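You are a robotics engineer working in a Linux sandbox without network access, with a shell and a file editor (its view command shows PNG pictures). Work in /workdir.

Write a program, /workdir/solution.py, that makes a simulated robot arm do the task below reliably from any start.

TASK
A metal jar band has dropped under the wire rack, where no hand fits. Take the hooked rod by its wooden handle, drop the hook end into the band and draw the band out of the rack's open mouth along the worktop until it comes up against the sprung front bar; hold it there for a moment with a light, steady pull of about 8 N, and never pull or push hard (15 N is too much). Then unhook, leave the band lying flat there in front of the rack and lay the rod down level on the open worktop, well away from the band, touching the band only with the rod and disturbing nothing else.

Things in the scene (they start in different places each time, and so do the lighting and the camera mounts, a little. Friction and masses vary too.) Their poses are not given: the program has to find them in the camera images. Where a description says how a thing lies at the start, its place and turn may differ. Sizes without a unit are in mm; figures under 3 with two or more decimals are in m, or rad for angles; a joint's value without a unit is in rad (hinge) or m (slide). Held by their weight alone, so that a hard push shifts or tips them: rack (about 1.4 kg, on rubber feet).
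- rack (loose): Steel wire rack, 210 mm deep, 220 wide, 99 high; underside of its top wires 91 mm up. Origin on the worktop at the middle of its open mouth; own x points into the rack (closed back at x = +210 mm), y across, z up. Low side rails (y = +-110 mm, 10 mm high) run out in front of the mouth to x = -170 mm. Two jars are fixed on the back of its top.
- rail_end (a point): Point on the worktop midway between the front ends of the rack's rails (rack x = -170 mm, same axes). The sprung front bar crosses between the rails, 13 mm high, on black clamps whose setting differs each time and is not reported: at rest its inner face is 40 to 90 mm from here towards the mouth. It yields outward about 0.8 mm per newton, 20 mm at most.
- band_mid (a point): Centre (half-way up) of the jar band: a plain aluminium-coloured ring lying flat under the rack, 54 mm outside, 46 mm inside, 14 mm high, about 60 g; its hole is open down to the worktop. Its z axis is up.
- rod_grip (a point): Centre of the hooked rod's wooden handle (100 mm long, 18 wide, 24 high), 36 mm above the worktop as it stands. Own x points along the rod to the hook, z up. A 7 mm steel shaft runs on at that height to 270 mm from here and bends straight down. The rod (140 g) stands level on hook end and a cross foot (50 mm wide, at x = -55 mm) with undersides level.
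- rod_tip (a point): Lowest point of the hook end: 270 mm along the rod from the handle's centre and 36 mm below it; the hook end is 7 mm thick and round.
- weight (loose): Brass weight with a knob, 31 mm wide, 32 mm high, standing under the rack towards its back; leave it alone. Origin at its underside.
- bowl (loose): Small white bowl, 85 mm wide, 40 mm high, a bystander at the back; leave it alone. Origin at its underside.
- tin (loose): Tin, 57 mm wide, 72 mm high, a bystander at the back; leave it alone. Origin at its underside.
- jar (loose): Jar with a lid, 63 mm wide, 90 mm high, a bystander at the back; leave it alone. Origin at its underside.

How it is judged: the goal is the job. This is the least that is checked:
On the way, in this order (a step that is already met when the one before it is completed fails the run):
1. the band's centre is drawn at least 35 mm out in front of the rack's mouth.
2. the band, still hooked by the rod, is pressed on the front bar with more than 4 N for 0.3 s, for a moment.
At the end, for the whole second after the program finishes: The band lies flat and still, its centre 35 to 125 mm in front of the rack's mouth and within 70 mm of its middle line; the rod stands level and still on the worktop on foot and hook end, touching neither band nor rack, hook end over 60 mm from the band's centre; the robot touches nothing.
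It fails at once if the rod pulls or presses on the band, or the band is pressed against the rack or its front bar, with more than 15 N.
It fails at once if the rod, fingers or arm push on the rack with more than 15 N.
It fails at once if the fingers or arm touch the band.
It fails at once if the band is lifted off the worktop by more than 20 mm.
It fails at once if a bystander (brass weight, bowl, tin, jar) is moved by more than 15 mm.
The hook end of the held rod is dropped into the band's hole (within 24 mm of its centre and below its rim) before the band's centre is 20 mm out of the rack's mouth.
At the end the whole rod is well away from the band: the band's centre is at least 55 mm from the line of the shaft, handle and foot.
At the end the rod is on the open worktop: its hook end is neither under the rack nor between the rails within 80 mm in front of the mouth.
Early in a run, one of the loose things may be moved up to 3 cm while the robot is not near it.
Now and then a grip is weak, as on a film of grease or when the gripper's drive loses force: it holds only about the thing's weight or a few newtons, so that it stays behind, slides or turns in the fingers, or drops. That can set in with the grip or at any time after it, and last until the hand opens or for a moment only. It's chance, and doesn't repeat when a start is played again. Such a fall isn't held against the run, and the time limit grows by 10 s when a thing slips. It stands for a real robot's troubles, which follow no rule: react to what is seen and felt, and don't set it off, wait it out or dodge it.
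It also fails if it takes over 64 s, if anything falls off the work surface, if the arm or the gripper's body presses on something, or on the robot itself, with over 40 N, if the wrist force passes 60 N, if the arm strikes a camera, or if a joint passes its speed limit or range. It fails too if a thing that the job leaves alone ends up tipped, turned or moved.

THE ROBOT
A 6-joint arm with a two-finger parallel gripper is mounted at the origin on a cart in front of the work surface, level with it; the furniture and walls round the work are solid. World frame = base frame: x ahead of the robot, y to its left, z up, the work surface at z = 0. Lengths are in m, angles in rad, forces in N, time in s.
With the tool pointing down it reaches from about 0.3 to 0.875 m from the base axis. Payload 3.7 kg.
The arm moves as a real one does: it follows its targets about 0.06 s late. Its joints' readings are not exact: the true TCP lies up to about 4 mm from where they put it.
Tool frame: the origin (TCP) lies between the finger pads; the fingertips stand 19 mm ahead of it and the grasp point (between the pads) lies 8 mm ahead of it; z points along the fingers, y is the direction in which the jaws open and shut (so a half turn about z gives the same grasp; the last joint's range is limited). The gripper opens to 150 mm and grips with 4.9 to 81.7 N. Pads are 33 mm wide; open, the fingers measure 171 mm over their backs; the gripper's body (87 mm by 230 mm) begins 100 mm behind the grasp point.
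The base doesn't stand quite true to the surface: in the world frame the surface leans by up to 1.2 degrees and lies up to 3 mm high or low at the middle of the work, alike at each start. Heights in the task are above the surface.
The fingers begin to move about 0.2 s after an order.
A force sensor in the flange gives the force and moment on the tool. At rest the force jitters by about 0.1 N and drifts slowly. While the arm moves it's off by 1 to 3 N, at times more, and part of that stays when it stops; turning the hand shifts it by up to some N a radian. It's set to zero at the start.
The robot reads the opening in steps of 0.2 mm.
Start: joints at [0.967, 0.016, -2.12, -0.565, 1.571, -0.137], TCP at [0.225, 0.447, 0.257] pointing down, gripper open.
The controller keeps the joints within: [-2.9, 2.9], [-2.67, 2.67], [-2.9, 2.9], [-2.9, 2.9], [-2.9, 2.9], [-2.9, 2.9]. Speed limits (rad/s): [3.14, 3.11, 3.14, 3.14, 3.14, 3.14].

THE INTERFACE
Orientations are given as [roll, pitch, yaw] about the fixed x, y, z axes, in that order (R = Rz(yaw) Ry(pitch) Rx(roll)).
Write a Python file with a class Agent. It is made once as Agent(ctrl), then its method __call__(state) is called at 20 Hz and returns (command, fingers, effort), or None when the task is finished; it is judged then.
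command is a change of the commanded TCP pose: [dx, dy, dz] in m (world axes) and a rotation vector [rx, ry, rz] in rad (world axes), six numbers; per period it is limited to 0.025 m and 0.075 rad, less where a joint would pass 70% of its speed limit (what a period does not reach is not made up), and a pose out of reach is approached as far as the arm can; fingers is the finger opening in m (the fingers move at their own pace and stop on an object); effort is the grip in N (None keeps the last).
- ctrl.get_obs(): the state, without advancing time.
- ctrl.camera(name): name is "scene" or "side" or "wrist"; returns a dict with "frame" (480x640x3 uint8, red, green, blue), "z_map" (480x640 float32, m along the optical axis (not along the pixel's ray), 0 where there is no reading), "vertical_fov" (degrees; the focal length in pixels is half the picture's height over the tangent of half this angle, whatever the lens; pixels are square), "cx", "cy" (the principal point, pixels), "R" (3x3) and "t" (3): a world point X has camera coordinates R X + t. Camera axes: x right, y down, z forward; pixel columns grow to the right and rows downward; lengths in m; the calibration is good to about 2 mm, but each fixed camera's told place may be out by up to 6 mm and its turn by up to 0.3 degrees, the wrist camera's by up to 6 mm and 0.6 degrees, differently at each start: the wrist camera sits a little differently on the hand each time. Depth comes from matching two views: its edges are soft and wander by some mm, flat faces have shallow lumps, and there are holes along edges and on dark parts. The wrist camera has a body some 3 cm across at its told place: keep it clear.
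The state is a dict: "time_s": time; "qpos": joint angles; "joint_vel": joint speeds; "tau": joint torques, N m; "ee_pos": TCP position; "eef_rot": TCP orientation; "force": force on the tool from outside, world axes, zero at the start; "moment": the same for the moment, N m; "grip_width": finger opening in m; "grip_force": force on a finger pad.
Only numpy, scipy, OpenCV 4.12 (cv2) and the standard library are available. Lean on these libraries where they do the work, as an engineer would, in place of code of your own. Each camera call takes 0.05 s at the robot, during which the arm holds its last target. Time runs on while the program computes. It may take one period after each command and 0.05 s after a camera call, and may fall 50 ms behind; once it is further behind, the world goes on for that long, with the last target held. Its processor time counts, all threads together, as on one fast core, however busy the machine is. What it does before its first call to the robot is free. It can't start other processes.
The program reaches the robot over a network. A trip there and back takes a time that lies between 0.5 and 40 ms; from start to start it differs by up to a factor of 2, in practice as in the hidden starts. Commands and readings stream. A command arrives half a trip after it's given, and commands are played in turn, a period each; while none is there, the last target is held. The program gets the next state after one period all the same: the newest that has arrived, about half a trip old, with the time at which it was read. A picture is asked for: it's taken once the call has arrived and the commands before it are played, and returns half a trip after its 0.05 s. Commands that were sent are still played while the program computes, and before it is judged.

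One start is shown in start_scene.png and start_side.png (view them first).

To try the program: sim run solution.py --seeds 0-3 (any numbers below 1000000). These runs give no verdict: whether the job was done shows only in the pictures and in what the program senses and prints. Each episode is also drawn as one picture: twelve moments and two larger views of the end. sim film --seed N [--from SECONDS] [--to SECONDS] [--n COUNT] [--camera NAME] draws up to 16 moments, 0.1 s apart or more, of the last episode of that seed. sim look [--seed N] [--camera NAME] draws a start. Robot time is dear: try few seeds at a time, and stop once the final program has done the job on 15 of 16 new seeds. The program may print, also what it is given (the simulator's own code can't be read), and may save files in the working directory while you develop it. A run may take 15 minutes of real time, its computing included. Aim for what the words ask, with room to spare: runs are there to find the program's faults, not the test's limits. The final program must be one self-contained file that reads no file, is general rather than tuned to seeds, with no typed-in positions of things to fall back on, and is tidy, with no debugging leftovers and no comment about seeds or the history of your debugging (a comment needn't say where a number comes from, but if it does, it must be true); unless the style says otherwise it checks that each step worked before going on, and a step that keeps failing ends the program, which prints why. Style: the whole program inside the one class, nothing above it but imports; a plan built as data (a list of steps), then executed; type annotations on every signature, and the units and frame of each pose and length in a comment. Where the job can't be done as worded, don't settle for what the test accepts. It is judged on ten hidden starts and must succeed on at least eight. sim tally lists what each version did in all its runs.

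View /workdir/start_scene.png

View /workdir/start_side.png

```bash
cd /workdir; ls -la; sim --help; sim run --help; sim film --help; sim look --help; nproc; python3 -V
```

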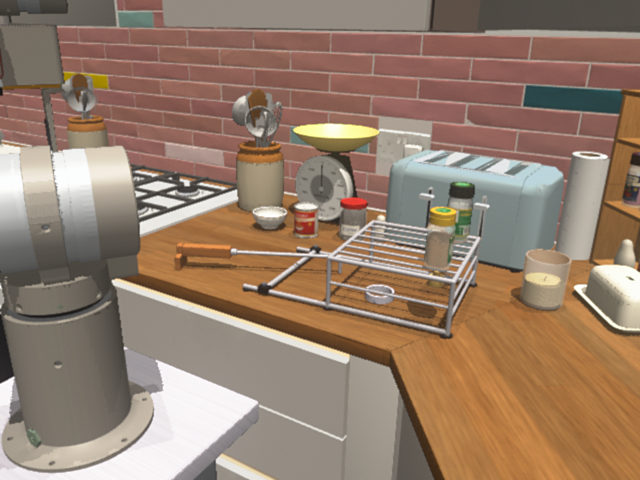

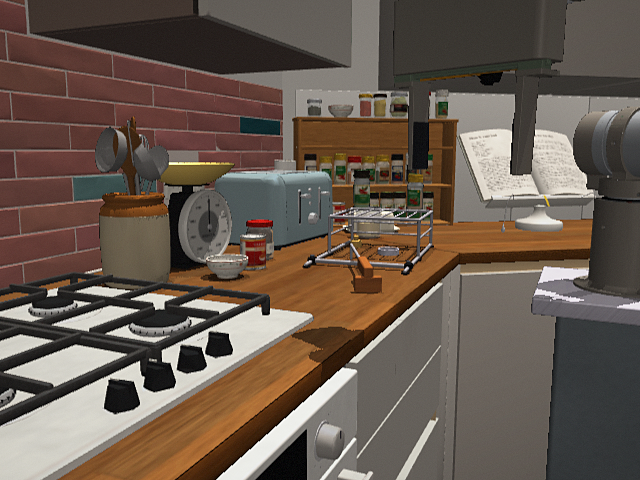

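```text
total 916
drwxr-xr-x  3 agent agent   4096 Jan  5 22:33 .
drwxr-xr-x 23 root  root    4096 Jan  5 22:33 ..
drwxr-xr-x  2 agent agent   4096 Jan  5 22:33 pics
-rw-r--r--  1 agent agent 421604 Jan  1  1970 start_scene.png
-rw-r--r--  1 agent agent 500906 Jan  1  1970 start_side.png
usage: sim [-h] {run,look,film,tally} ...

positional arguments:
  {run,look,film,tally}

options:
  -h, --help            show this help message and exit
usage: sim run [-h] [--seeds SEEDS] [--film] program

positional arguments:
  program

options:
  -h, --help     show this help message and exit
  --seeds SEEDS
  --film
usage: sim film [-h] [--seed SEED] [--from START] [--to STOP] [--n N]
                [--camera CAMERA]

options:
  -h, --help       show this help message and exit
  --seed SEED
  --from START
  --to STOP
  --n N
  --camera CAMERA
usage: sim look [-h] [--seed SEED] [--camera CAMERA]

options:
  -h, --help       show this help message and exit
  --seed SEED
  --camera CAMERA
4
Python 3.13.15
```

```bash
cd /workdir; for s in 1 2 3; do sim look --seed $s; done; sim look --seed 1 --camera wrist; ls pics; python3 -c "import matplotlib; print('mpl')"; sim tally
```

```text
picture: /workdir/pics/look_1.png
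picture: /workdir/pics/look_2.png
picture: /workdir/pics/look_3.png
picture: /workdir/pics/look_4.png
look_1.png
look_2.png
look_3.png
look_4.png
no runs yet
Traceback (most recent call last):
  File "<string>", line 1, in <module>
    import matplotlib; print('mpl')
    ^^^^^^^^^^^^^^^^^
ModuleNotFoundError: No module named 'matplotlib'
```

```bash
cd /workdir; python3 -c "
import cv2,numpy as np
a=[cv2.imread(f'pics/look_{i}.png') for i in (1,2,3,4)]
print([x.shape for x in a])
cv2.imwrite('m.png',np.vstack([np.hstack(a[:2]),np.hstack(a[2:])]))"
```

View /workdir/m.png

```text
[(480, 640, 3), (480, 640, 3), (480, 640, 3), (480, 640, 3)]
```

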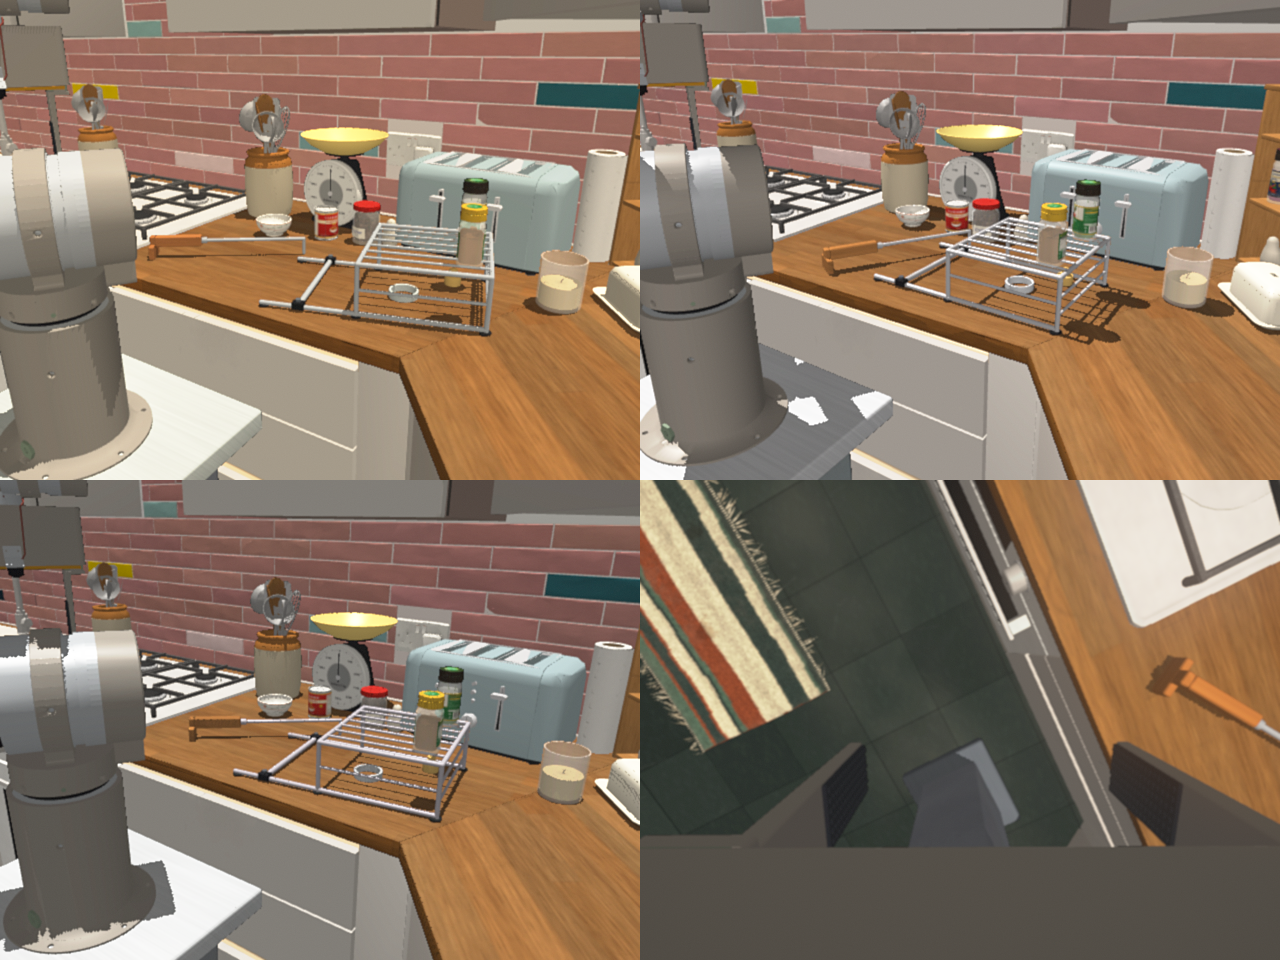

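```bash
cd /workdir; mkdir -p d; cat > probe0.py <<'E'
import numpy as np, pickle
class Agent:
    def __init__(s,c): s.c=c
    def __call__(s,st):
        d={n:s.c.camera(n) for n in('scene','side','wrist')}; d['st']=st
        pickle.dump(d,open('/workdir/d/p0.pkl','wb')); print(st); return None
E
sim run probe0.py --seeds 1
cat > u.py <<'E'
import numpy as np,cv2,pickle
from scipy.spatial.transform import Rotation as Ro
np.set_printoptions(precision=4,suppress=True,linewidth=150)
def cloud(c):
    z=c['z_map'];f=240/np.tan(np.radians(c['vertical_fov'])/2)
    v,u=np.mgrid[:480,:640]
    P=np.stack([(u-c['cx'])/f*z,(v-c['cy'])/f*z,z],-1)
    return (P-np.array(c['t']))@np.array(c['R']),z>0
def top(cs,x0=.15,x1=.95,y0=-.5,y1=.55,r=.001,zm=.12):
    H,W=int((x1-x0)/r),int((y1-y0)/r);im=np.zeros((H,W,3),np.uint8);hm=im.copy()
    P=np.vstack([cloud(c)[0][c['z_map']>0] for c in cs]);C=np.vstack([c['frame'][c['z_map']>0] for c in cs])
    o=np.argsort(P[:,2]);P=P[o];C=C[o]
    i=((x1-P[:,0])/r).astype(int);j=((y1-P[:,1])/r).astype(int);m=(i>=0)&(i<H)&(j>=0)&(j<W)&(P[:,2]<.2)&(P[:,2]>-.03)
    im[i[m],j[m]]=C[m][:,::-1]
    hm[i[m],j[m]]=cv2.applyColorMap(np.clip((P[m,2]+.015)/zm*255,0,255).astype(np.uint8)[:,None],cv2.COLORMAP_TURBO)[:,0]
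    return im,hm
E
python3 -c "
from u import *
d=pickle.load(open('d/p0.pkl','rb'))
st=d['st']
for n in('scene','side','wrist'):
    c=d[n];R=np.array(c['R']);print(n,c['vertical_fov'],c['cx'],c['cy'],-R.T@c['t'],R)
Rt=Ro.from_euler('xyz',st['eef_rot']).as_matrix();print(Rt,Rt.T@(-R.T@c['t']-st['ee_pos']),Rt.T@R.T)
cv2.imwrite('m.png',np.vstack(top([d[n] for n in('scene','side','wrist')])))
"
```

View /workdir/m.png

```text
seed 1: ran (1.46 s)
  peaks (forces smoothed over 0.04 s; joint_speed as a share of its limit): {'wrist_N': 0.02, 'joint_speed': 0.0}
  printed:
    {'time_s': 0.0, 'qpos': array([ 0.96720406,  0.01640603, -2.12047031, -0.56428634,  1.57080598,
           -0.13679285]), 'joint_vel': array([-0.00080861,  0.00058108, -0.00300186, -0.00032068,  0.00357931,
            0.00267382]), 'tau': array([-6.09641437e-02, -1.70661403e+01,  1.68613799e+01, -4.78360119e+00,
            5.52421117e-03,  1.06318489e-02]), 'ee_pos': array([0.22468787, 0.4460832 , 0.25676054]), 'eef_rot': array([-3.14133849e+00,  1.77561103e-03,  1.10399712e+00]), 'force': array([0., 0., 0.]), 'moment': array([0.01174924, 0.00783237, 0.00442724]), 'grip_force': 0.0, 'grip_width': 0.149947}
1 run
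scene 46.754744277484974 317.54489572339014 239.42064337671778 [-0.3071 -0.5294  0.4404] [[ 0.5304 -0.8477  0.0013]
 [-0.2854 -0.18   -0.9413]
 [ 0.7982  0.499  -0.3375]]
side 44.84616143005535 320.57443689070107 237.0787353331762 [0.0973 1.2519 0.2691] [[-0.9286 -0.3711  0.0036]
 [-0.0655  0.1545 -0.9858]
 [ 0.3653 -0.9157 -0.1678]]
wrist 69.00852719786624 318.0608153570813 243.26117526899037 [0.2375 0.5215 0.445 ] [[ 0.8926 -0.4509 -0.0016]
 [-0.4391 -0.8699  0.2247]
 [-0.1027 -0.1999 -0.9744]]
[[ 0.45    0.893  -0.001 ]
 [ 0.893  -0.45   -0.0015]
 [-0.0018 -0.0003 -1.    ]] [ 0.0728 -0.0226 -0.1884] [[-0.001  -0.9748 -0.223 ]
 [ 1.     -0.0007 -0.0016]
 [ 0.0014 -0.223   0.9748]]
```

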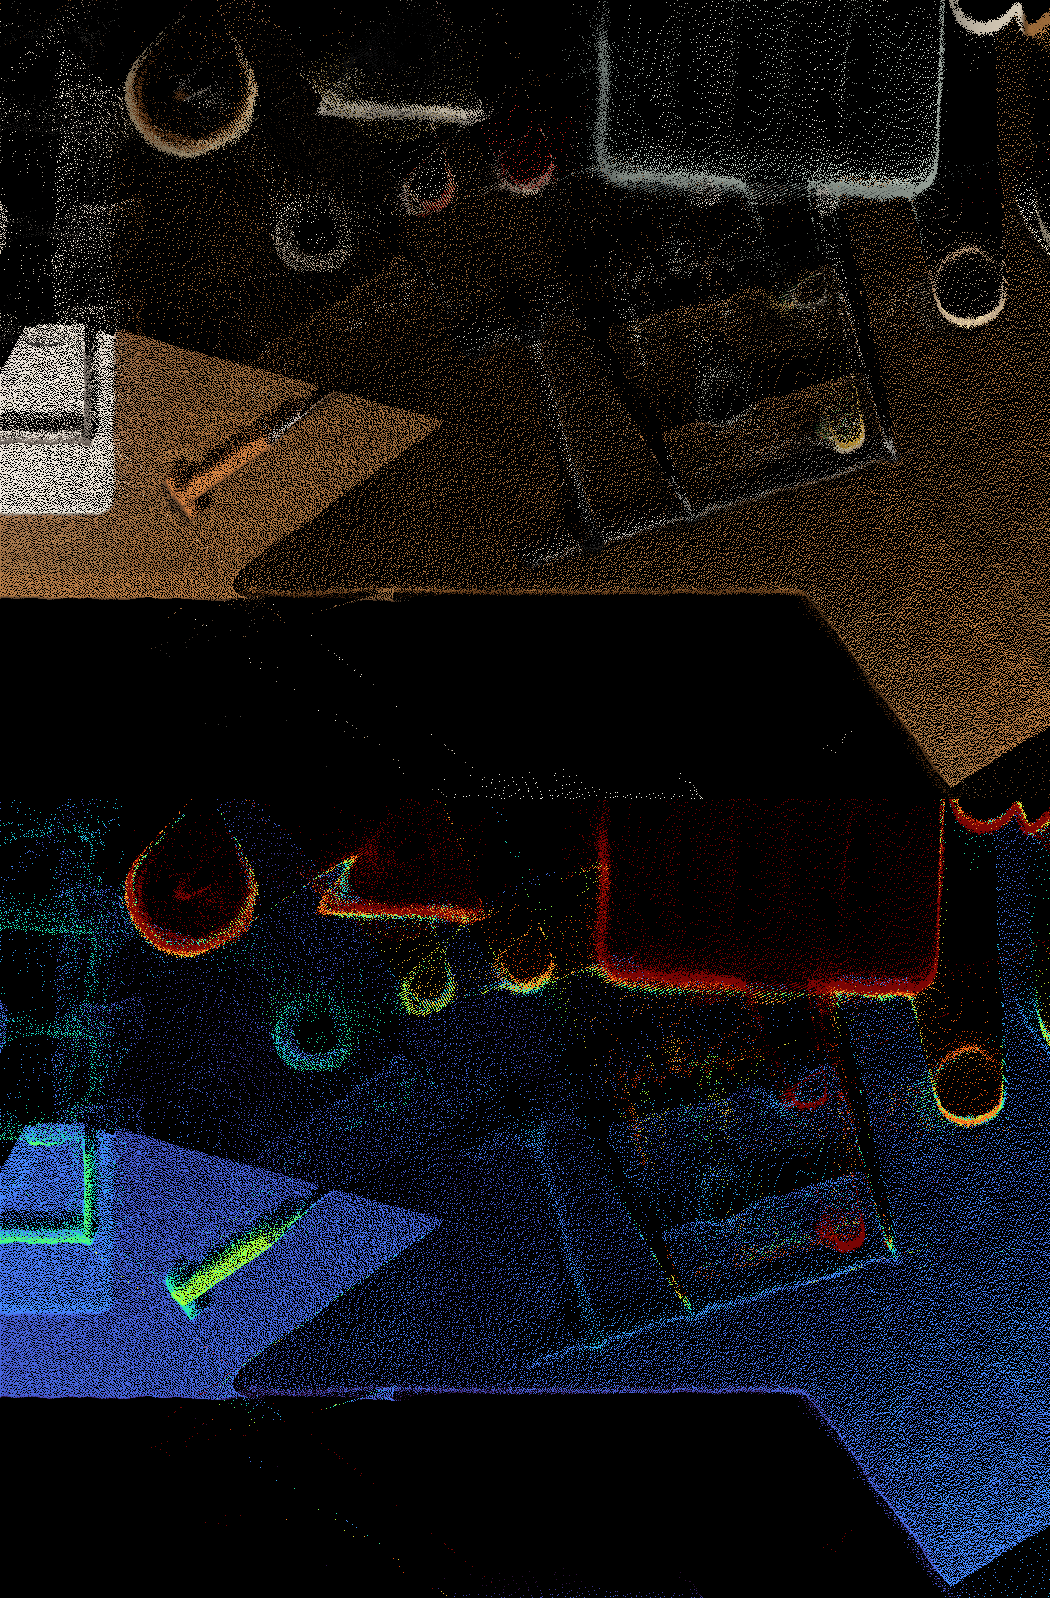

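```bash
cd /workdir; python3 -c "
from u import *
d=pickle.load(open('d/p0.pkl','rb'))
for n in('scene','side'):
  P,m=cloud(d[n]);P=P[m]
  for y in np.arange(-.3,1.0,.1):
    q=P[(abs(P[:,1]-y)<.05)&(P[:,2]>.3)&(P[:,0]>.38)&(P[:,0]<.93)]
    if len(q)>20: print(n,round(y,1),len(q),np.percentile(q[:,0],[1,50]),np.percentile(q[:,2],[1,50,99]))
P,m=cloud(d['side'])
for uv in [(200,20),(345,62),(345,10),(185,60),(30,30),(300,30)]: print(uv,P[uv[1],uv[0]])
P,m=cloud(d['scene'])
for uv in [(200,15),(345,15),(420,15),(500,15)]: print(uv,P[uv[1],uv[0]])
"
```

```text
scene -0.3 402 [0.3807 0.4082] [0.4657 0.4746 0.4866]
scene -0.2 1525 [0.6274 0.7362] [0.4637 0.4868 0.5132]
scene -0.1 1515 [0.6252 0.6303] [0.4615 0.4836 0.5057]
scene 0.0 1439 [0.6236 0.6288] [0.4607 0.4843 0.5086]
scene 0.1 1356 [0.6237 0.6286] [0.4598 0.4858 0.5118]
scene 0.2 1249 [0.622  0.6279] [0.4592 0.4876 0.5148]
scene 0.3 1142 [0.624  0.6293] [0.4583 0.4895 0.5183]
scene 0.4 890 [0.6236 0.629 ] [0.3012 0.4893 0.5211]
scene 0.5 44 [0.3807 0.652 ] [0.3176 0.4622 0.5126]
side -0.2 94 [0.4598 0.6349] [0.3557 0.4994 0.6058]
side -0.1 1149 [0.619  0.6277] [0.4571 0.4982 0.593 ]
side 0.0 1579 [0.6214 0.6277] [0.4558 0.4713 0.5722]
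side 0.1 1919 [0.6208 0.6364] [0.4551 0.462  0.5513]
side 0.2 2052 [0.6207 0.6481] [0.4553 0.4604 0.5318]
side 0.3 2285 [0.6242 0.6808] [0.4521 0.4587 0.5119]
side 0.4 5712 [0.624  0.7663] [0.452  0.4646 0.4979]
side 0.5 129 [0.6455 0.7466] [0.4599 0.4774 0.4866]
(200, 20) [0.6386 0.4185 0.4545]
(345, 62) [ 0.7929 -0.7138  0.5287]
(345, 10) [ 0.7932 -0.7091  0.6988]
(185, 60) [ 0.9643 -0.0107  0.4587]
(30, 30) [0.975  0.4435 0.4559]
(300, 30) [0.6241 0.0551 0.498 ]
(200, 15) [0.6274 0.3466 0.4902]
(345, 15) [ 0.6246 -0.0042  0.4831]
(420, 15) [ 0.6298 -0.1448  0.4804]
(500, 15) [ 0.3914 -0.3412  0.4683]
```

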